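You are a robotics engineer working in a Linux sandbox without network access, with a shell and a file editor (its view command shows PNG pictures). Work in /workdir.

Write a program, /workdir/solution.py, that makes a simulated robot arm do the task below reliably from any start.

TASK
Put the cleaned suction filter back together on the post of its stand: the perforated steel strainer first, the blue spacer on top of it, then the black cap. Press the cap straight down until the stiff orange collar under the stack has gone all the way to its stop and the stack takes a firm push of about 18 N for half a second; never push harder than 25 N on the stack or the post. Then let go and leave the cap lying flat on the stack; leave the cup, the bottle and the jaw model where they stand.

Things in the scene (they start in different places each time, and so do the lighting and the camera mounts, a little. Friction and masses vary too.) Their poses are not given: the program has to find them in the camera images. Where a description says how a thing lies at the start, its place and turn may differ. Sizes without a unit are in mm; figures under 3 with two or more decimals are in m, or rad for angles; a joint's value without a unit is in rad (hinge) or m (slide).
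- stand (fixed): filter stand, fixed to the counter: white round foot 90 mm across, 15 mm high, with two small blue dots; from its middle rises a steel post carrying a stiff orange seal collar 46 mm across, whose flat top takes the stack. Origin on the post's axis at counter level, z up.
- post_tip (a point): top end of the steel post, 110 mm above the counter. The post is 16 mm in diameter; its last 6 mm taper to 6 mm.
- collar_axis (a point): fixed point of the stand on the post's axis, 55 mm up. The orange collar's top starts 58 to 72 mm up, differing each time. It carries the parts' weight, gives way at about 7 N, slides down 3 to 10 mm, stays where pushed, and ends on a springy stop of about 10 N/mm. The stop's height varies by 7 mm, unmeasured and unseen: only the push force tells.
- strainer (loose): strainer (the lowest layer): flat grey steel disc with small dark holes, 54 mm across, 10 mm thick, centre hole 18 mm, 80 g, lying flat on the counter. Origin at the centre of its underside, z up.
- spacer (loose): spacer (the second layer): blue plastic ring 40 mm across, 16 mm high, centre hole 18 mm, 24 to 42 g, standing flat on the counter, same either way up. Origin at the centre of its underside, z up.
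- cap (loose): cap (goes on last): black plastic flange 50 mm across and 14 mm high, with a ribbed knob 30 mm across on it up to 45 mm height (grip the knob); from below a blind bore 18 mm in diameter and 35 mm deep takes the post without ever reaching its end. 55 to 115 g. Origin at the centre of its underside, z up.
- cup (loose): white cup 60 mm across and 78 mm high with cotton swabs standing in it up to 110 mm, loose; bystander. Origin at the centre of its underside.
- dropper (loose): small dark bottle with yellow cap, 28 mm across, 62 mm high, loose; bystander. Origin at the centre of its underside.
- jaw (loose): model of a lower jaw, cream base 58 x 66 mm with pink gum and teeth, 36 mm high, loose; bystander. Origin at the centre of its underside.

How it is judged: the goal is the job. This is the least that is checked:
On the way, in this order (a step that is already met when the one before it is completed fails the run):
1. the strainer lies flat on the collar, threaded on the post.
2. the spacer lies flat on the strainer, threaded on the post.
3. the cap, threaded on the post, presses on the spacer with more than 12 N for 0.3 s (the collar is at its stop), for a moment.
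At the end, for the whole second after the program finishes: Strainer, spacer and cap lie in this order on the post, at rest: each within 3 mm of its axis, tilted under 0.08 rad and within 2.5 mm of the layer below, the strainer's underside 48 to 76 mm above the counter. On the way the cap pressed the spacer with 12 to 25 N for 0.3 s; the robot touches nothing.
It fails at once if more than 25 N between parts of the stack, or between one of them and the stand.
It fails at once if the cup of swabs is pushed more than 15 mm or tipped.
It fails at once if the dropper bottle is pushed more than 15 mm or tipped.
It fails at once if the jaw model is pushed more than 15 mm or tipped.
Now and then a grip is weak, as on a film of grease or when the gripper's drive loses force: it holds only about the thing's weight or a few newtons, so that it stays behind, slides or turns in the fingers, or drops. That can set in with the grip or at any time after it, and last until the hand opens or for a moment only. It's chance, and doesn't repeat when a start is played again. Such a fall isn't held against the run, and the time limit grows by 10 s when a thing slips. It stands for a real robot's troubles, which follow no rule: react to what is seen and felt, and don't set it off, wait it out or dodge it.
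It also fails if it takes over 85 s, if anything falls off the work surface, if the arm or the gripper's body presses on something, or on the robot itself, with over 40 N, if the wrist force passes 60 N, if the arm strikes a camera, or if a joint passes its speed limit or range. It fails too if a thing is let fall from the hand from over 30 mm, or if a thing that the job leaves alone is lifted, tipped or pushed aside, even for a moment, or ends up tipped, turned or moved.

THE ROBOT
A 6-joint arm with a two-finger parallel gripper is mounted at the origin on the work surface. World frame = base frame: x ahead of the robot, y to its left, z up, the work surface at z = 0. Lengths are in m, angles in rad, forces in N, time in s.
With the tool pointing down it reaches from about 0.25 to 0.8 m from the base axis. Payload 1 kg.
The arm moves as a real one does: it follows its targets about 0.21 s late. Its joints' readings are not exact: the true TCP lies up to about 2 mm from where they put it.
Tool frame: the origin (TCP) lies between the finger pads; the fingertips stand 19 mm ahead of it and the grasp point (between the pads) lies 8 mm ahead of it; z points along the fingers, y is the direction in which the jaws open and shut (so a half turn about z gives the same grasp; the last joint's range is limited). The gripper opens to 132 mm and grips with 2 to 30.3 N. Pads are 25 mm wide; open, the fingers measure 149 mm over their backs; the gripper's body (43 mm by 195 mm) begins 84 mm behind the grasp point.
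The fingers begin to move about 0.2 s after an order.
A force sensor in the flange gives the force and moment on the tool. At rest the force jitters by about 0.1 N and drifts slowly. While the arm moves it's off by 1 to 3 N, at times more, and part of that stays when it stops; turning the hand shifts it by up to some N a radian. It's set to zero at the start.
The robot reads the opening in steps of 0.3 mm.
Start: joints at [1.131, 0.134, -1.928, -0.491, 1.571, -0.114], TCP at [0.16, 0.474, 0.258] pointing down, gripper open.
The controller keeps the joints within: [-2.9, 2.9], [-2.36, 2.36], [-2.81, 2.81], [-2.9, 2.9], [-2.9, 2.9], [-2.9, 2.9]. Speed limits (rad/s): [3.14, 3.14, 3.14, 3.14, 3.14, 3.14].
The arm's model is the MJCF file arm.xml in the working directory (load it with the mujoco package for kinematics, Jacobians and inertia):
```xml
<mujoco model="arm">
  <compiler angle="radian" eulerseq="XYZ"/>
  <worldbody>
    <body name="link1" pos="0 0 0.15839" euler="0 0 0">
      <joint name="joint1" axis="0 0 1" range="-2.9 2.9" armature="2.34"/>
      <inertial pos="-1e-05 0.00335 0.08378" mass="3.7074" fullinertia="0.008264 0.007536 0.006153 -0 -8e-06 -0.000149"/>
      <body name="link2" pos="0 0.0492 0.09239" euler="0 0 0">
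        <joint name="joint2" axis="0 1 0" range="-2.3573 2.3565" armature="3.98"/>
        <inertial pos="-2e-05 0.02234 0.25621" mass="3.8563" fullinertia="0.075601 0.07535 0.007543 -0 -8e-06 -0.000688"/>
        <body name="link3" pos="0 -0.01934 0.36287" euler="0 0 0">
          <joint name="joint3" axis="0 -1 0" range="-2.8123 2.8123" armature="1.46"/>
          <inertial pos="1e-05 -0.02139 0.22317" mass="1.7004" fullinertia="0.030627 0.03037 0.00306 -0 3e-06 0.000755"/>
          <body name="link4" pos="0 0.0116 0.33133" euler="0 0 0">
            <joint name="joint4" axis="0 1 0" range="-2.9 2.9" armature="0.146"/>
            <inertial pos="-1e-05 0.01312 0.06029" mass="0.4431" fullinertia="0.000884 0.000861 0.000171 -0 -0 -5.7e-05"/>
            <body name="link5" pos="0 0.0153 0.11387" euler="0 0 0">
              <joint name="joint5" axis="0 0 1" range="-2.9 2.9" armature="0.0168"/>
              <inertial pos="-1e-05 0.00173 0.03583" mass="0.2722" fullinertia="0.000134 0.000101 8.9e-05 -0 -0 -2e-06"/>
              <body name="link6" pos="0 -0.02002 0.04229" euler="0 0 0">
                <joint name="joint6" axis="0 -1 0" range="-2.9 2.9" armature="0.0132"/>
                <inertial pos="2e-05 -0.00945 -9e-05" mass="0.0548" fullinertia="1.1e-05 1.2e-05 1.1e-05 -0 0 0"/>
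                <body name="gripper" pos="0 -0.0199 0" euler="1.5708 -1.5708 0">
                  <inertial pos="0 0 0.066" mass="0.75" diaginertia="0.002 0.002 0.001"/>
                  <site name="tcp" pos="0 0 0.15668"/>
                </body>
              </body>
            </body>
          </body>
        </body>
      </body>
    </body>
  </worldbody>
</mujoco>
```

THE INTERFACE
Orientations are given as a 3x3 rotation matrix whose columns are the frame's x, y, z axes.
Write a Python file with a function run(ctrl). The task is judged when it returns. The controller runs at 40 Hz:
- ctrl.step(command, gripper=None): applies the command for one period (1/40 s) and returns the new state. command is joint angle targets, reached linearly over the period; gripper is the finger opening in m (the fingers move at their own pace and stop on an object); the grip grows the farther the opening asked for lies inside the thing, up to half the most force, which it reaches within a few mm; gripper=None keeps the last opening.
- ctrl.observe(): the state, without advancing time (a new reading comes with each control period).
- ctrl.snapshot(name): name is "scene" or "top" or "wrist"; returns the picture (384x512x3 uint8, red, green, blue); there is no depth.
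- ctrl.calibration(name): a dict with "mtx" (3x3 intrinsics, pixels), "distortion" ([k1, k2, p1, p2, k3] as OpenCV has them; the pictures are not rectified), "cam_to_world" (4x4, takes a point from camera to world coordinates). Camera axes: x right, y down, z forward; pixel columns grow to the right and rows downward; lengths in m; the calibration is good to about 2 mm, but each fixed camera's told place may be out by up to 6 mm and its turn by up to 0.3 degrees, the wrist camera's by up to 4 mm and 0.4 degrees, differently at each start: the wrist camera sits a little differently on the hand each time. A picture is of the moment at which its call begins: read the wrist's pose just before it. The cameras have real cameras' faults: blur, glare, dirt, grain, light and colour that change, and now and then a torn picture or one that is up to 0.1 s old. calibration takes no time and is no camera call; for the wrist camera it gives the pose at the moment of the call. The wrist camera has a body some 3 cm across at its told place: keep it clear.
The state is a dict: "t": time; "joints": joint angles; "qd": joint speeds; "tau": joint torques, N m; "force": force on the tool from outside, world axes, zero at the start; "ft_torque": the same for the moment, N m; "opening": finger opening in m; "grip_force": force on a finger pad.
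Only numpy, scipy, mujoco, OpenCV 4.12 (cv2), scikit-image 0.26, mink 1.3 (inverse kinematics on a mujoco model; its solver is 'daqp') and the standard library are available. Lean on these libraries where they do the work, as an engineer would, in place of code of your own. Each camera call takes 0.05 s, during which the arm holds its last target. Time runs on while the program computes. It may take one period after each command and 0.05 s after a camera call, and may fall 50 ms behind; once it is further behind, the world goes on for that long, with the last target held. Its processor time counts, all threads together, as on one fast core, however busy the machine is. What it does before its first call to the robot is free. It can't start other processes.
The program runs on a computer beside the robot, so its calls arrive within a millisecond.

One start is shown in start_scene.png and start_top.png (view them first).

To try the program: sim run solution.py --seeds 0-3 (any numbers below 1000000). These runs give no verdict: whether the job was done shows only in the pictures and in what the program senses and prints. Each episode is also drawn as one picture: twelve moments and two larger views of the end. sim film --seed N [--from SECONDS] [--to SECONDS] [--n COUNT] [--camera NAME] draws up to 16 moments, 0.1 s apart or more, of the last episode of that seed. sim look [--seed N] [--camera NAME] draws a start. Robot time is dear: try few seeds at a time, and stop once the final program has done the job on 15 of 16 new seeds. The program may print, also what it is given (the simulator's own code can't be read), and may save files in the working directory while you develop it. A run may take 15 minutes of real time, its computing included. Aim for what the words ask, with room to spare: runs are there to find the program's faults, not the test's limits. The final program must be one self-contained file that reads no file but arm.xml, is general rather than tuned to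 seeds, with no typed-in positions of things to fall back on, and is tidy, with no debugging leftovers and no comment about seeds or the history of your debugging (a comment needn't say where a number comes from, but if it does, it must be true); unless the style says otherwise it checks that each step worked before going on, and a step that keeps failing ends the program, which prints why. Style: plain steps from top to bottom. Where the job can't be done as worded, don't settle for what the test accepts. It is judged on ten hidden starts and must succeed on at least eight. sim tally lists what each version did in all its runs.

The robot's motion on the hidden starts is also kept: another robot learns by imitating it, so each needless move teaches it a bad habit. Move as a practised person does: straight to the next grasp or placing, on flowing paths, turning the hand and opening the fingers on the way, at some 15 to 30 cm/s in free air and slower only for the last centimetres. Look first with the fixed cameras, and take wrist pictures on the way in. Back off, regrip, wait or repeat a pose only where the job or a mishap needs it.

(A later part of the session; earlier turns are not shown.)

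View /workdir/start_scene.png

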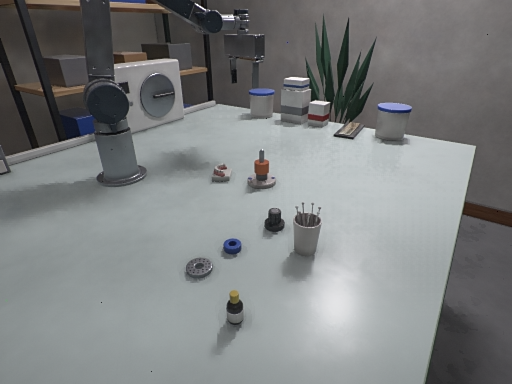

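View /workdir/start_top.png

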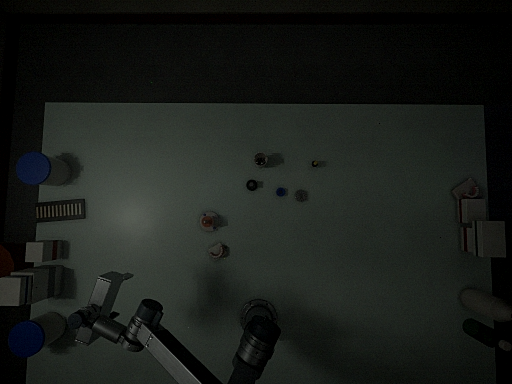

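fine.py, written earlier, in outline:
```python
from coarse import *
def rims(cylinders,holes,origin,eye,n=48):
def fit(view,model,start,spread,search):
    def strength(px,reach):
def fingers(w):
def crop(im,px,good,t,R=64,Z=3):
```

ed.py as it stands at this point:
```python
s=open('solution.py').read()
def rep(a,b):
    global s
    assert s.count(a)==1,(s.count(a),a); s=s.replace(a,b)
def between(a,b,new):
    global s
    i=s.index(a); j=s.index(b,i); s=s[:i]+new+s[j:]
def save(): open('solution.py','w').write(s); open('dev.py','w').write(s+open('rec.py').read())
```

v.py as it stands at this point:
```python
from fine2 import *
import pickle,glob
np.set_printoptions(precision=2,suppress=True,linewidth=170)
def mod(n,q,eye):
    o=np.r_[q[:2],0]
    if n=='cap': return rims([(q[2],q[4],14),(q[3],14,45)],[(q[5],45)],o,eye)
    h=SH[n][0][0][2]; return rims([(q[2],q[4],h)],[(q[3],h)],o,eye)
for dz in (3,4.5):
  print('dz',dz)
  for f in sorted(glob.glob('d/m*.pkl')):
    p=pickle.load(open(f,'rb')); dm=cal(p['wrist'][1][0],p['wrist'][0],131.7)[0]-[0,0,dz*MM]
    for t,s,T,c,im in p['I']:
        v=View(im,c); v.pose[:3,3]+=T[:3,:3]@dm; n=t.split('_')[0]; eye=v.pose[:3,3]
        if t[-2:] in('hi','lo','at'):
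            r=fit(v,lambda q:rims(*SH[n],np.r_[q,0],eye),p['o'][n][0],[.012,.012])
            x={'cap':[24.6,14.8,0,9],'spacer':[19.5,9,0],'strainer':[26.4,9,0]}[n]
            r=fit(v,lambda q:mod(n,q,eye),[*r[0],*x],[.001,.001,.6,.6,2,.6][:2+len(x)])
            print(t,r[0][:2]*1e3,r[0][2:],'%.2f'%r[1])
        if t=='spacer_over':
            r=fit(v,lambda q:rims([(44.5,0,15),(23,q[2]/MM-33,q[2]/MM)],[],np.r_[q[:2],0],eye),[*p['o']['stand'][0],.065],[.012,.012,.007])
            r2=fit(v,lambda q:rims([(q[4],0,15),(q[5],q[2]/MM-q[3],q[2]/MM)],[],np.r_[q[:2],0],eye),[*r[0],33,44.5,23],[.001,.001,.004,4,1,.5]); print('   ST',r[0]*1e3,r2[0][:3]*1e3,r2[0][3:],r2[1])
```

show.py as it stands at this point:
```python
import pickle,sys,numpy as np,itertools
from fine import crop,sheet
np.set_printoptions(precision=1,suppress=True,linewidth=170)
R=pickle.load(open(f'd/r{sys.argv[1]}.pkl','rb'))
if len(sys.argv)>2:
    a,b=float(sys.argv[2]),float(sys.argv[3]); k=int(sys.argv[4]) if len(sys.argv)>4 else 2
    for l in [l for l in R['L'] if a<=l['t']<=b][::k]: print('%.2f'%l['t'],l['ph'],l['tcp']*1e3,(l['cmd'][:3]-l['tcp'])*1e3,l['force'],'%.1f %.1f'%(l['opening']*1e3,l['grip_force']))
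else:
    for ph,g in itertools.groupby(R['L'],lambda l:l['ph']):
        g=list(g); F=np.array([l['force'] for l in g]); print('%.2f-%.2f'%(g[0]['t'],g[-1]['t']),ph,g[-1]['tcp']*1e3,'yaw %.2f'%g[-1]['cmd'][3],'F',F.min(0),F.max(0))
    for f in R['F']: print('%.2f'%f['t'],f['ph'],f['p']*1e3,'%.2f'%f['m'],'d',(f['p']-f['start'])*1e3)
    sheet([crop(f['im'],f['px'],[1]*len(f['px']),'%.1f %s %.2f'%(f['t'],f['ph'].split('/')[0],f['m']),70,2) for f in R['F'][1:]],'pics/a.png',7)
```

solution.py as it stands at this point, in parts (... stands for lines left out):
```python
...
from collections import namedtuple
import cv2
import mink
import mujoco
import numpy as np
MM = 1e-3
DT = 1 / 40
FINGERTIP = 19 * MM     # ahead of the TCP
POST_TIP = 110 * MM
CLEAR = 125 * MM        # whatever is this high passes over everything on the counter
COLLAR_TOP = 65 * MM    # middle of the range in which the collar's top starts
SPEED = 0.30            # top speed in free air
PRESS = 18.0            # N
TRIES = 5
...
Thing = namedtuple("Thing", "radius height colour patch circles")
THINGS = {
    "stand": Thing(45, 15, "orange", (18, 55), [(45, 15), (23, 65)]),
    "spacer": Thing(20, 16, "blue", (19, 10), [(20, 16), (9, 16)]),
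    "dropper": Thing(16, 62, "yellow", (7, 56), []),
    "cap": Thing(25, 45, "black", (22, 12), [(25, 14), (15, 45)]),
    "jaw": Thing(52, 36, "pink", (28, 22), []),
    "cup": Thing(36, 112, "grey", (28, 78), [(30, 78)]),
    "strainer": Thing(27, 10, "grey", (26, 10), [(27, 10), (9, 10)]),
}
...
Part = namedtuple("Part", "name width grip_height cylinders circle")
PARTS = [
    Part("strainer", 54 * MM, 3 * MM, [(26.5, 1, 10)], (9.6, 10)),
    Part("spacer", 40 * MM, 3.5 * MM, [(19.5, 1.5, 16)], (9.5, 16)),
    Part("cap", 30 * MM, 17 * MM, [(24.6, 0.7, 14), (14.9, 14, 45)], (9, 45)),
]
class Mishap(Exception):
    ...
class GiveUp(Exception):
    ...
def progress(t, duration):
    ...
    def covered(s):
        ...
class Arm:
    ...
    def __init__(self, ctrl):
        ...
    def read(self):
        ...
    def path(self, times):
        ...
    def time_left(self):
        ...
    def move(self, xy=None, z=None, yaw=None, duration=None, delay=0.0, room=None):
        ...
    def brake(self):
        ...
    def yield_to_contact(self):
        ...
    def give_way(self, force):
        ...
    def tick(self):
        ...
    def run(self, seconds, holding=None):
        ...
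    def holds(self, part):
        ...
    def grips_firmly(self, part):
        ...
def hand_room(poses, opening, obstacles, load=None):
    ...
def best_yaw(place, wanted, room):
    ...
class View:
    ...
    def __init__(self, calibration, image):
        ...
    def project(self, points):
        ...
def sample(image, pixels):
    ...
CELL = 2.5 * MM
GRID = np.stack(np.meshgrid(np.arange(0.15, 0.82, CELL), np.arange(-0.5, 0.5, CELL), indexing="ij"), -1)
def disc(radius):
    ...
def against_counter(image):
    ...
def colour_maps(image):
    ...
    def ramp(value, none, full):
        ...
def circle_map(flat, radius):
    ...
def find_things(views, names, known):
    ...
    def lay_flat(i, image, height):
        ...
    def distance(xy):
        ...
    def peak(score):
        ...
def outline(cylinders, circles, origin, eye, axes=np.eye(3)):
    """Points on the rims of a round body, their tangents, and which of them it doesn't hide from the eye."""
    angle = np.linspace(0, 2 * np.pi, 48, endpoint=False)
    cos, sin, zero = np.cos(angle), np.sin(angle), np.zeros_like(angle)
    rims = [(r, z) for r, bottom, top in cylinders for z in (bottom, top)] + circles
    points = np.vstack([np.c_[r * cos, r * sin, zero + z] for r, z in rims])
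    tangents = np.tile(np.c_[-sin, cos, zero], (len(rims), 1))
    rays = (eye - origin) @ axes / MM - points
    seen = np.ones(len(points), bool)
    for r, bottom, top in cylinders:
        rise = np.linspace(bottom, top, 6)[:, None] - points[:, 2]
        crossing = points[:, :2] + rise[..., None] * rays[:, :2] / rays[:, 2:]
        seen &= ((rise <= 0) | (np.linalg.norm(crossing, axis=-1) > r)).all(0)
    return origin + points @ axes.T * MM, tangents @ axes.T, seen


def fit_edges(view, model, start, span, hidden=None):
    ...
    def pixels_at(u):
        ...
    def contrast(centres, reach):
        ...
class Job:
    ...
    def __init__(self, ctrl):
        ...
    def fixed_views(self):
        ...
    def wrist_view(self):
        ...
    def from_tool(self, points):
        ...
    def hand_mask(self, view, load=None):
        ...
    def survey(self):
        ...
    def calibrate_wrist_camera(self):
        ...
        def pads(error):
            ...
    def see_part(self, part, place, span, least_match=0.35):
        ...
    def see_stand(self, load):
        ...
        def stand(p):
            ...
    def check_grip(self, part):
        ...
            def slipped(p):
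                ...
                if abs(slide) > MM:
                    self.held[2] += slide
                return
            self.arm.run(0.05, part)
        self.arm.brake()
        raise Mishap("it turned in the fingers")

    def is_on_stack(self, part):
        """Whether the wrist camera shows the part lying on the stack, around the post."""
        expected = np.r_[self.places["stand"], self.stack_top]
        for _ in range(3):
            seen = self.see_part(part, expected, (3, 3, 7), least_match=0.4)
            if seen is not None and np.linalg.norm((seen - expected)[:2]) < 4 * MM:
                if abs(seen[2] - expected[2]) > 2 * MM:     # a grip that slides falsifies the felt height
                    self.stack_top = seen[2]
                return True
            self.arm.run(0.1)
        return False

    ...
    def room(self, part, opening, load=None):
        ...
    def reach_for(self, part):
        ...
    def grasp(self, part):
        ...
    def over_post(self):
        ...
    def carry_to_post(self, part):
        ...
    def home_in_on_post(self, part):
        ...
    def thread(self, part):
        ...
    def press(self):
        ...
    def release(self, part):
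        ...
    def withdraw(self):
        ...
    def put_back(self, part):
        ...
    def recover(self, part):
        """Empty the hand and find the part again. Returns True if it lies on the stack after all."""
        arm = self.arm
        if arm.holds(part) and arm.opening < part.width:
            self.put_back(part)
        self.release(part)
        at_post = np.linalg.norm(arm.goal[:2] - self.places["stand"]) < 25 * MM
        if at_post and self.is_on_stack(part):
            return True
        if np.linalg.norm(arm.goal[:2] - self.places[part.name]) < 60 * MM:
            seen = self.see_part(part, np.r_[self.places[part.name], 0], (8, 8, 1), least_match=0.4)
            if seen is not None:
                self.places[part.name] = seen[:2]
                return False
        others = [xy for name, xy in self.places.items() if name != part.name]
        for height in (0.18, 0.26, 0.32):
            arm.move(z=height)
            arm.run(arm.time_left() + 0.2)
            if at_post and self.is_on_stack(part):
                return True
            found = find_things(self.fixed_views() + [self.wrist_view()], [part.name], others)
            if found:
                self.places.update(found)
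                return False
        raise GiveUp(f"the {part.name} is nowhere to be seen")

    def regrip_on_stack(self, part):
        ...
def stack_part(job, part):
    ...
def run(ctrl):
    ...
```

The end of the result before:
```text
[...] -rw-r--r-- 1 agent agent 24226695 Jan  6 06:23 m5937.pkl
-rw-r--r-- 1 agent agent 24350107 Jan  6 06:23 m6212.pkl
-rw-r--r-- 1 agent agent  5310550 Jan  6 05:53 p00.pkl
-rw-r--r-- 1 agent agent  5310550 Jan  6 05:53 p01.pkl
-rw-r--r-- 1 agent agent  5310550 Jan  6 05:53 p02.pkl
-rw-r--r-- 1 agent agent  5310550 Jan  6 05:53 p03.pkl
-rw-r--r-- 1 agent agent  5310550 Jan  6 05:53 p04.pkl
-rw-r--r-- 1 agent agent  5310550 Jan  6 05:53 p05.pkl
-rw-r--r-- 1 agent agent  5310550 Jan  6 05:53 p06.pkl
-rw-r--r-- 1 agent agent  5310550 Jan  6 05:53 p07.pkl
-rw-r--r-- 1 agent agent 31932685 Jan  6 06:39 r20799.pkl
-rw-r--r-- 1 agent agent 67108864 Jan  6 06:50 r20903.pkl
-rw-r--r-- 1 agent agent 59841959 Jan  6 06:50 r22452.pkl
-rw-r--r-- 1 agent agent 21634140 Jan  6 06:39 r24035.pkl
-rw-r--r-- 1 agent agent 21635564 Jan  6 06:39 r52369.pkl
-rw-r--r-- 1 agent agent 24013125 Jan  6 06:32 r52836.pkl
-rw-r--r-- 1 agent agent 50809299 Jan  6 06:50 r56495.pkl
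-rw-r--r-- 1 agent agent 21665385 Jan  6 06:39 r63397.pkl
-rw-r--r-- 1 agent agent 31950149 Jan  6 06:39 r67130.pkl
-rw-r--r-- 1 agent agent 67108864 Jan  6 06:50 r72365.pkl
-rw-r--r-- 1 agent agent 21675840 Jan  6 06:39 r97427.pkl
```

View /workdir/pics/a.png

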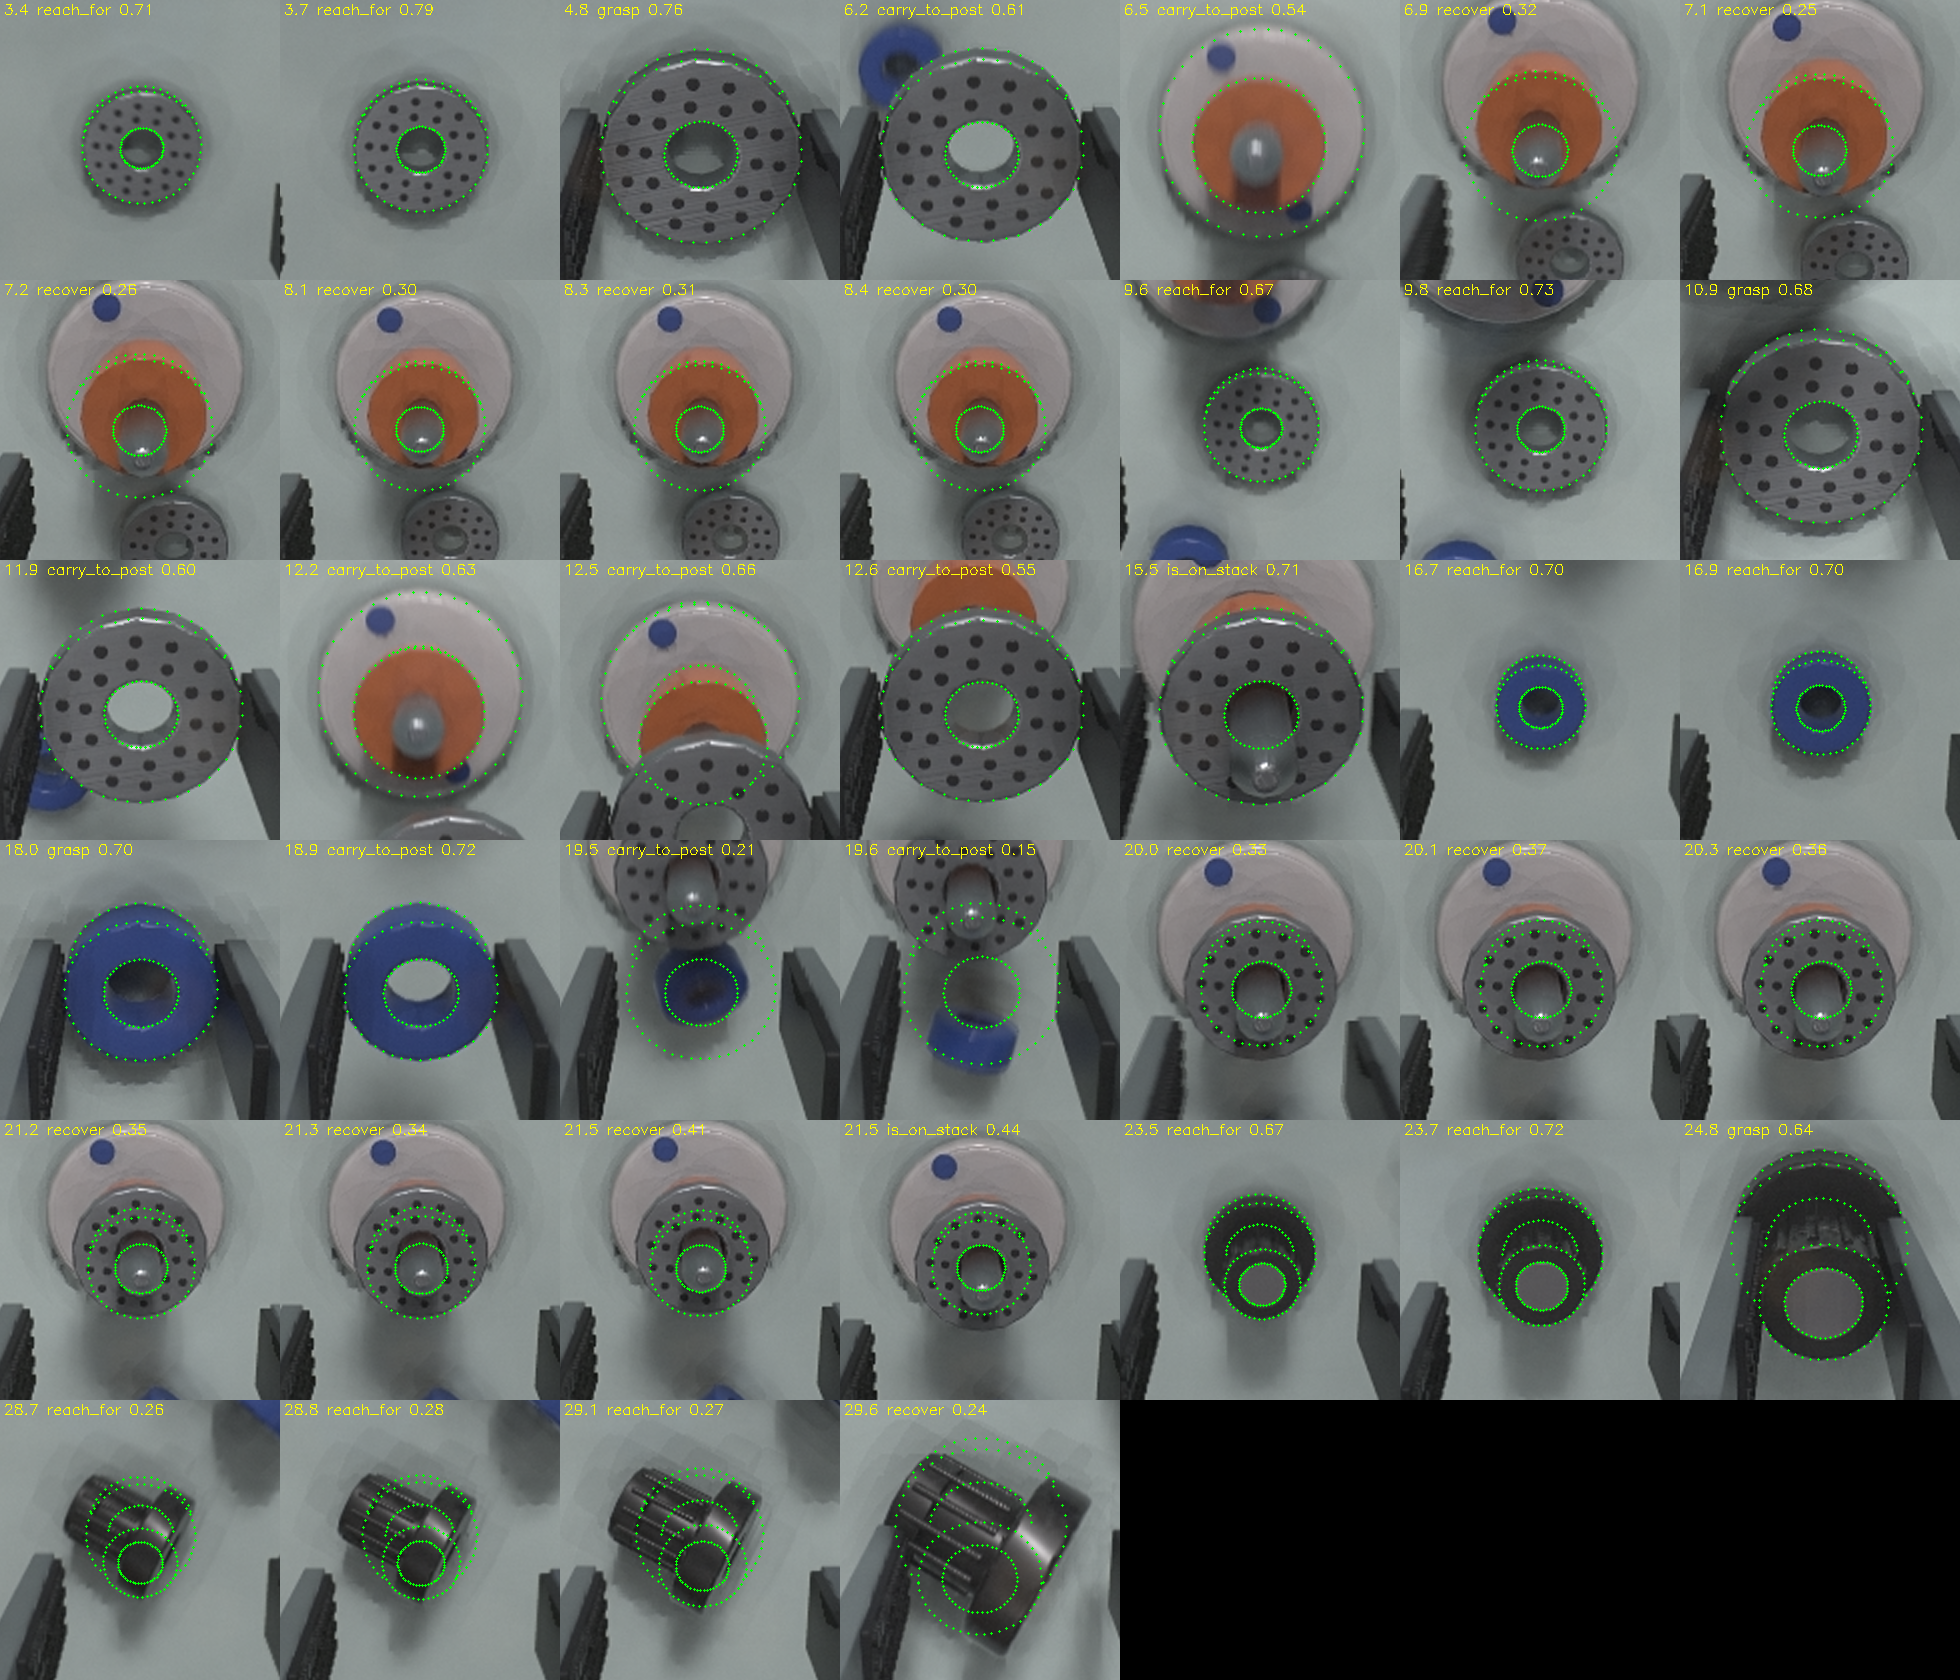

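```bash
cd /workdir; rm d/r20903.pkl d/r72365.pkl; cat > v.py <<'E'
import pickle,glob,time
from solution import *
from fine import crop,sheet
np.set_printoptions(precision=2,suppress=True,linewidth=170)
C=pickle.load(open('d/p00.pkl','rb'))['wrist'][0]
def mk(f):
    v=View(C,f['im']); v.eye=f['eye']; v.axes=f['axes']; return v
for k in sorted(glob.glob('d/r*.pkl')):
    R=pickle.load(open(k,'rb')); o=[]
    for f in R['F']:
        if 'is_on_stack' in f['ph']:
            v=mk(f); part=PARTS[2] if len(f['px'])>150 else PARTS[1]
            a=np.linspace(0,6.28,40); ring=f['start']+np.c_[14*np.cos(a),14*np.sin(a),a*0+14]*MM
            c=sample(v.image,v.project(ring)[None])[0]/np.median(v.image[:200:4,::4],(0,1)); c/=c.mean(1,keepdims=True)+.15
            o.append('%s%.2f/%.2f'%('R' if 'recover' in f['ph'] else '',np.median(c[:,2]-c[:,0]),f['m']))
    print(k,*o)
R=pickle.load(open('d/r52836.pkl','rb'))
for f in R['F'][1:5]:
    v=mk(f); p=PARTS[0]; m=lambda q:outline(p.cylinders,[p.circle],q,v.eye)
    a=fit_edges(v,m,f['start'],np.array([14,14,1])*MM,f['hidden']); b=fit_edges(v,m,f['start'],np.array([14,14,20])*MM,f['hidden']); print(a[0]*1e3,a[1],b[0]*1e3,b[1])
def resting(part,xy,heading,tilt):
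    axes=(mink.SO3.from_z_radians(heading)@mink.SO3.from_y_radians(tilt)).as_matrix()
    z=max(r*np.sin(tilt)-h*np.cos(tilt) for r,*hs in part.cylinders for h in hs)*MM
    return np.r_[xy-axes[:2,2]*THINGS[part.name].height*MM*.4,z],axes
R=pickle.load(open('d/r56495.pkl','rb')); ims=[]
for f in R['F'][-4:]:
  for part,xy in ((PARTS[2],[.52,.011]),(PARTS[1],None)):
    v=mk(f)
    if xy is None:
        b=(v.image[...,2]-v.image[...,0])>30; y,x=np.nonzero(b)
        if len(x)<200: continue
        d=v.axes@np.linalg.solve(v.mtx,[np.median(x),np.median(y),1]); xy=(v.eye+d*(.025-v.eye[2])/d[2])[:2]
    res=[];t0=time.process_time()
    for t in (1.57,1.88)[:1+(part.name=='cap')]:
        for h in np.arange(0,6.28,np.pi/8):
            def m(q):
                o,ax=resting(part,q[:2],q[2],t); return outline(part.cylinders,[],o,v.eye,ax)
            p,s=fit_edges(v,m,[*xy,h],[.014,.014,.2],f['hidden']); P,_,sn=m(p); res.append((s,t,p,v.project(P[sn])))
    res.sort(key=lambda r:-r[0]); print(part.name,time.process_time()-t0,[('%.2f'%r[0],r[1],r[2]*[1e3,1e3,1]) for r in res[:4]])
    ims.append(crop(f['im'],res[0][3],[1]*999,''))
sheet(ims,'pics/a.png',4)
E
cat > e3.py <<'E'
from ed import *
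between("    rays = (eye - origin)","    return origin + points",'''    rays = (eye - origin) @ axes / MM - points
    rays /= np.linalg.norm(rays, axis=1, keepdims=True)
    x, y, z = (points + np.array([1, 4, 9, 15, 22, 30, 40, 52])[:, None, None] * rays).T
    seen = ~np.any([(x * x + y * y < r * r) & (bottom < z) & (z < top) for r, bottom, top in cylinders], (0, 2))
''')
save()
E
python e3.py; OMP_NUM_THREADS=1 OPENBLAS_NUM_THREADS=1 python v.py
```

View /workdir/pics/a.png

```text
d/r20799.pkl -0.01/0.69 0.73/0.63 0.01/0.70
d/r22452.pkl -0.01/0.64 R-0.01/0.27 R-0.02/0.32 R-0.02/0.31 R-0.01/0.43 R-0.02/0.50 R-0.01/0.47 0.78/0.61 R0.64/0.19 R0.63/0.26 R0.65/0.20 R0.62/0.29 R0.61/0.26 R0.61/0.22 -0.02/0.68
d/r24035.pkl -0.02/0.54 0.55/0.62 -0.03/0.67
d/r52369.pkl -0.01/0.62 0.81/0.64 -0.03/0.73
d/r52836.pkl 0.02/0.56 0.70/0.62 -0.01/0.67
d/r56495.pkl R-0.78/0.32 R-0.77/0.25 R-0.78/0.26 R-0.79/0.30 R-0.78/0.31 R-0.78/0.30 0.00/0.71 R-0.00/0.33 R-0.01/0.37 R-0.01/0.36 R-0.01/0.35 R-0.01/0.34 R-0.01/0.41 -0.00/0.44
d/r63397.pkl 0.00/0.55 0.57/0.58 -0.03/0.71
d/r67130.pkl -0.01/0.58 0.33/0.57 -0.01/0.70
d/r97427.pkl -0.04/0.70 0.61/0.61 -0.03/0.67
[509.34  -8.31   0.13] 0.43733838 [507.24  -4.77  10.79] 0.37818226
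[510.25  -8.58  -0.34] 0.71366614 [507.76  -4.67  11.33] 0.322589
[509.29  -8.2    0.09] 0.406716 [510.28  -8.91  -1.29] 0.7277404
[510.47  -8.59  -0.33] 0.74103355 [510.32  -7.27   2.98] 0.54975903
cap 0.26026849899999993 [('0.56', 1.88, array([518.65,  11.  ,   2.4 ])), ('0.41', 1.88, array([520.03,  13.21,   2.2 ])), ('0.40', 1.57, array([511.63,   9.07,   2.32])), ('0.39', 1.57, array([517.26,  10.97,   4.3 ]))]
spacer 0.08572209799999997 [('0.73', 1.57, array([588.32,  45.04,   0.53])), ('0.73', 1.57, array([590.51,  50.68,   3.67])), ('0.70', 1.57, array([586.52,  48.25,   0.53])), ('0.54', 1.57, array([591.97,  49.11,   3.7 ]))]
cap 0.2729896799999998 [('0.59', 1.88, array([518.92,  11.1 ,   2.4 ])), ('0.46', 1.57, array([510.8 ,  11.34,   3.9 ])), ('0.41', 1.57, array([517.66,  11.25,   4.32])), ('0.37', 1.88, array([513.75,  14.61,   0.45]))]
spacer 0.09222613199999996 [('0.76', 1.57, array([591.6 ,  48.65,   3.66])), ('0.57', 1.57, array([591.08,  50.36,   3.69])), ('0.56', 1.57, array([587.05,  47.8 ,   0.55])), ('0.53', 1.57, array([588.31,  46.14,   0.55]))]
cap 0.361385863 [('0.66', 1.88, array([518.85,  10.96,   2.4 ])), ('0.39', 1.57, array([515.09,  16.23,   3.97])), ('0.39', 1.88, array([521.39,  14.02,   2.14])), ('0.36', 1.88, array([519.54,  14.43,   4.68]))]
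spacer 0.12010889600000008 [('0.51', 1.57, array([593.12,  48.73,   3.72])), ('0.44', 1.57, array([587.47,  47.71,   0.58])), ('0.43', 1.57, array([591.62,  49.86,   3.68])), ('0.40', 1.57, array([586.82,  48.2 ,   0.57]))]
cap 0.7224236270000002 [('0.74', 1.88, array([519.47,  10.42,   2.36])), ('0.32', 1.88, array([518.3 ,  12.63,   4.28])), ('0.31', 1.57, array([506.43,   6.33,   3.29])), ('0.29', 1.88, array([505.7 ,   7.03,   3.57]))]
spacer 0.2433900419999997 [('0.48', 1.57, array([590.65,  51.64,   3.74])), ('0.47', 1.57, array([586.52,  49.41,   0.6 ])), ('0.45', 1.57, array([591.86,  49.27,   3.69])), ('0.42', 1.57, array([587.  ,  48.55,   0.59]))]
```

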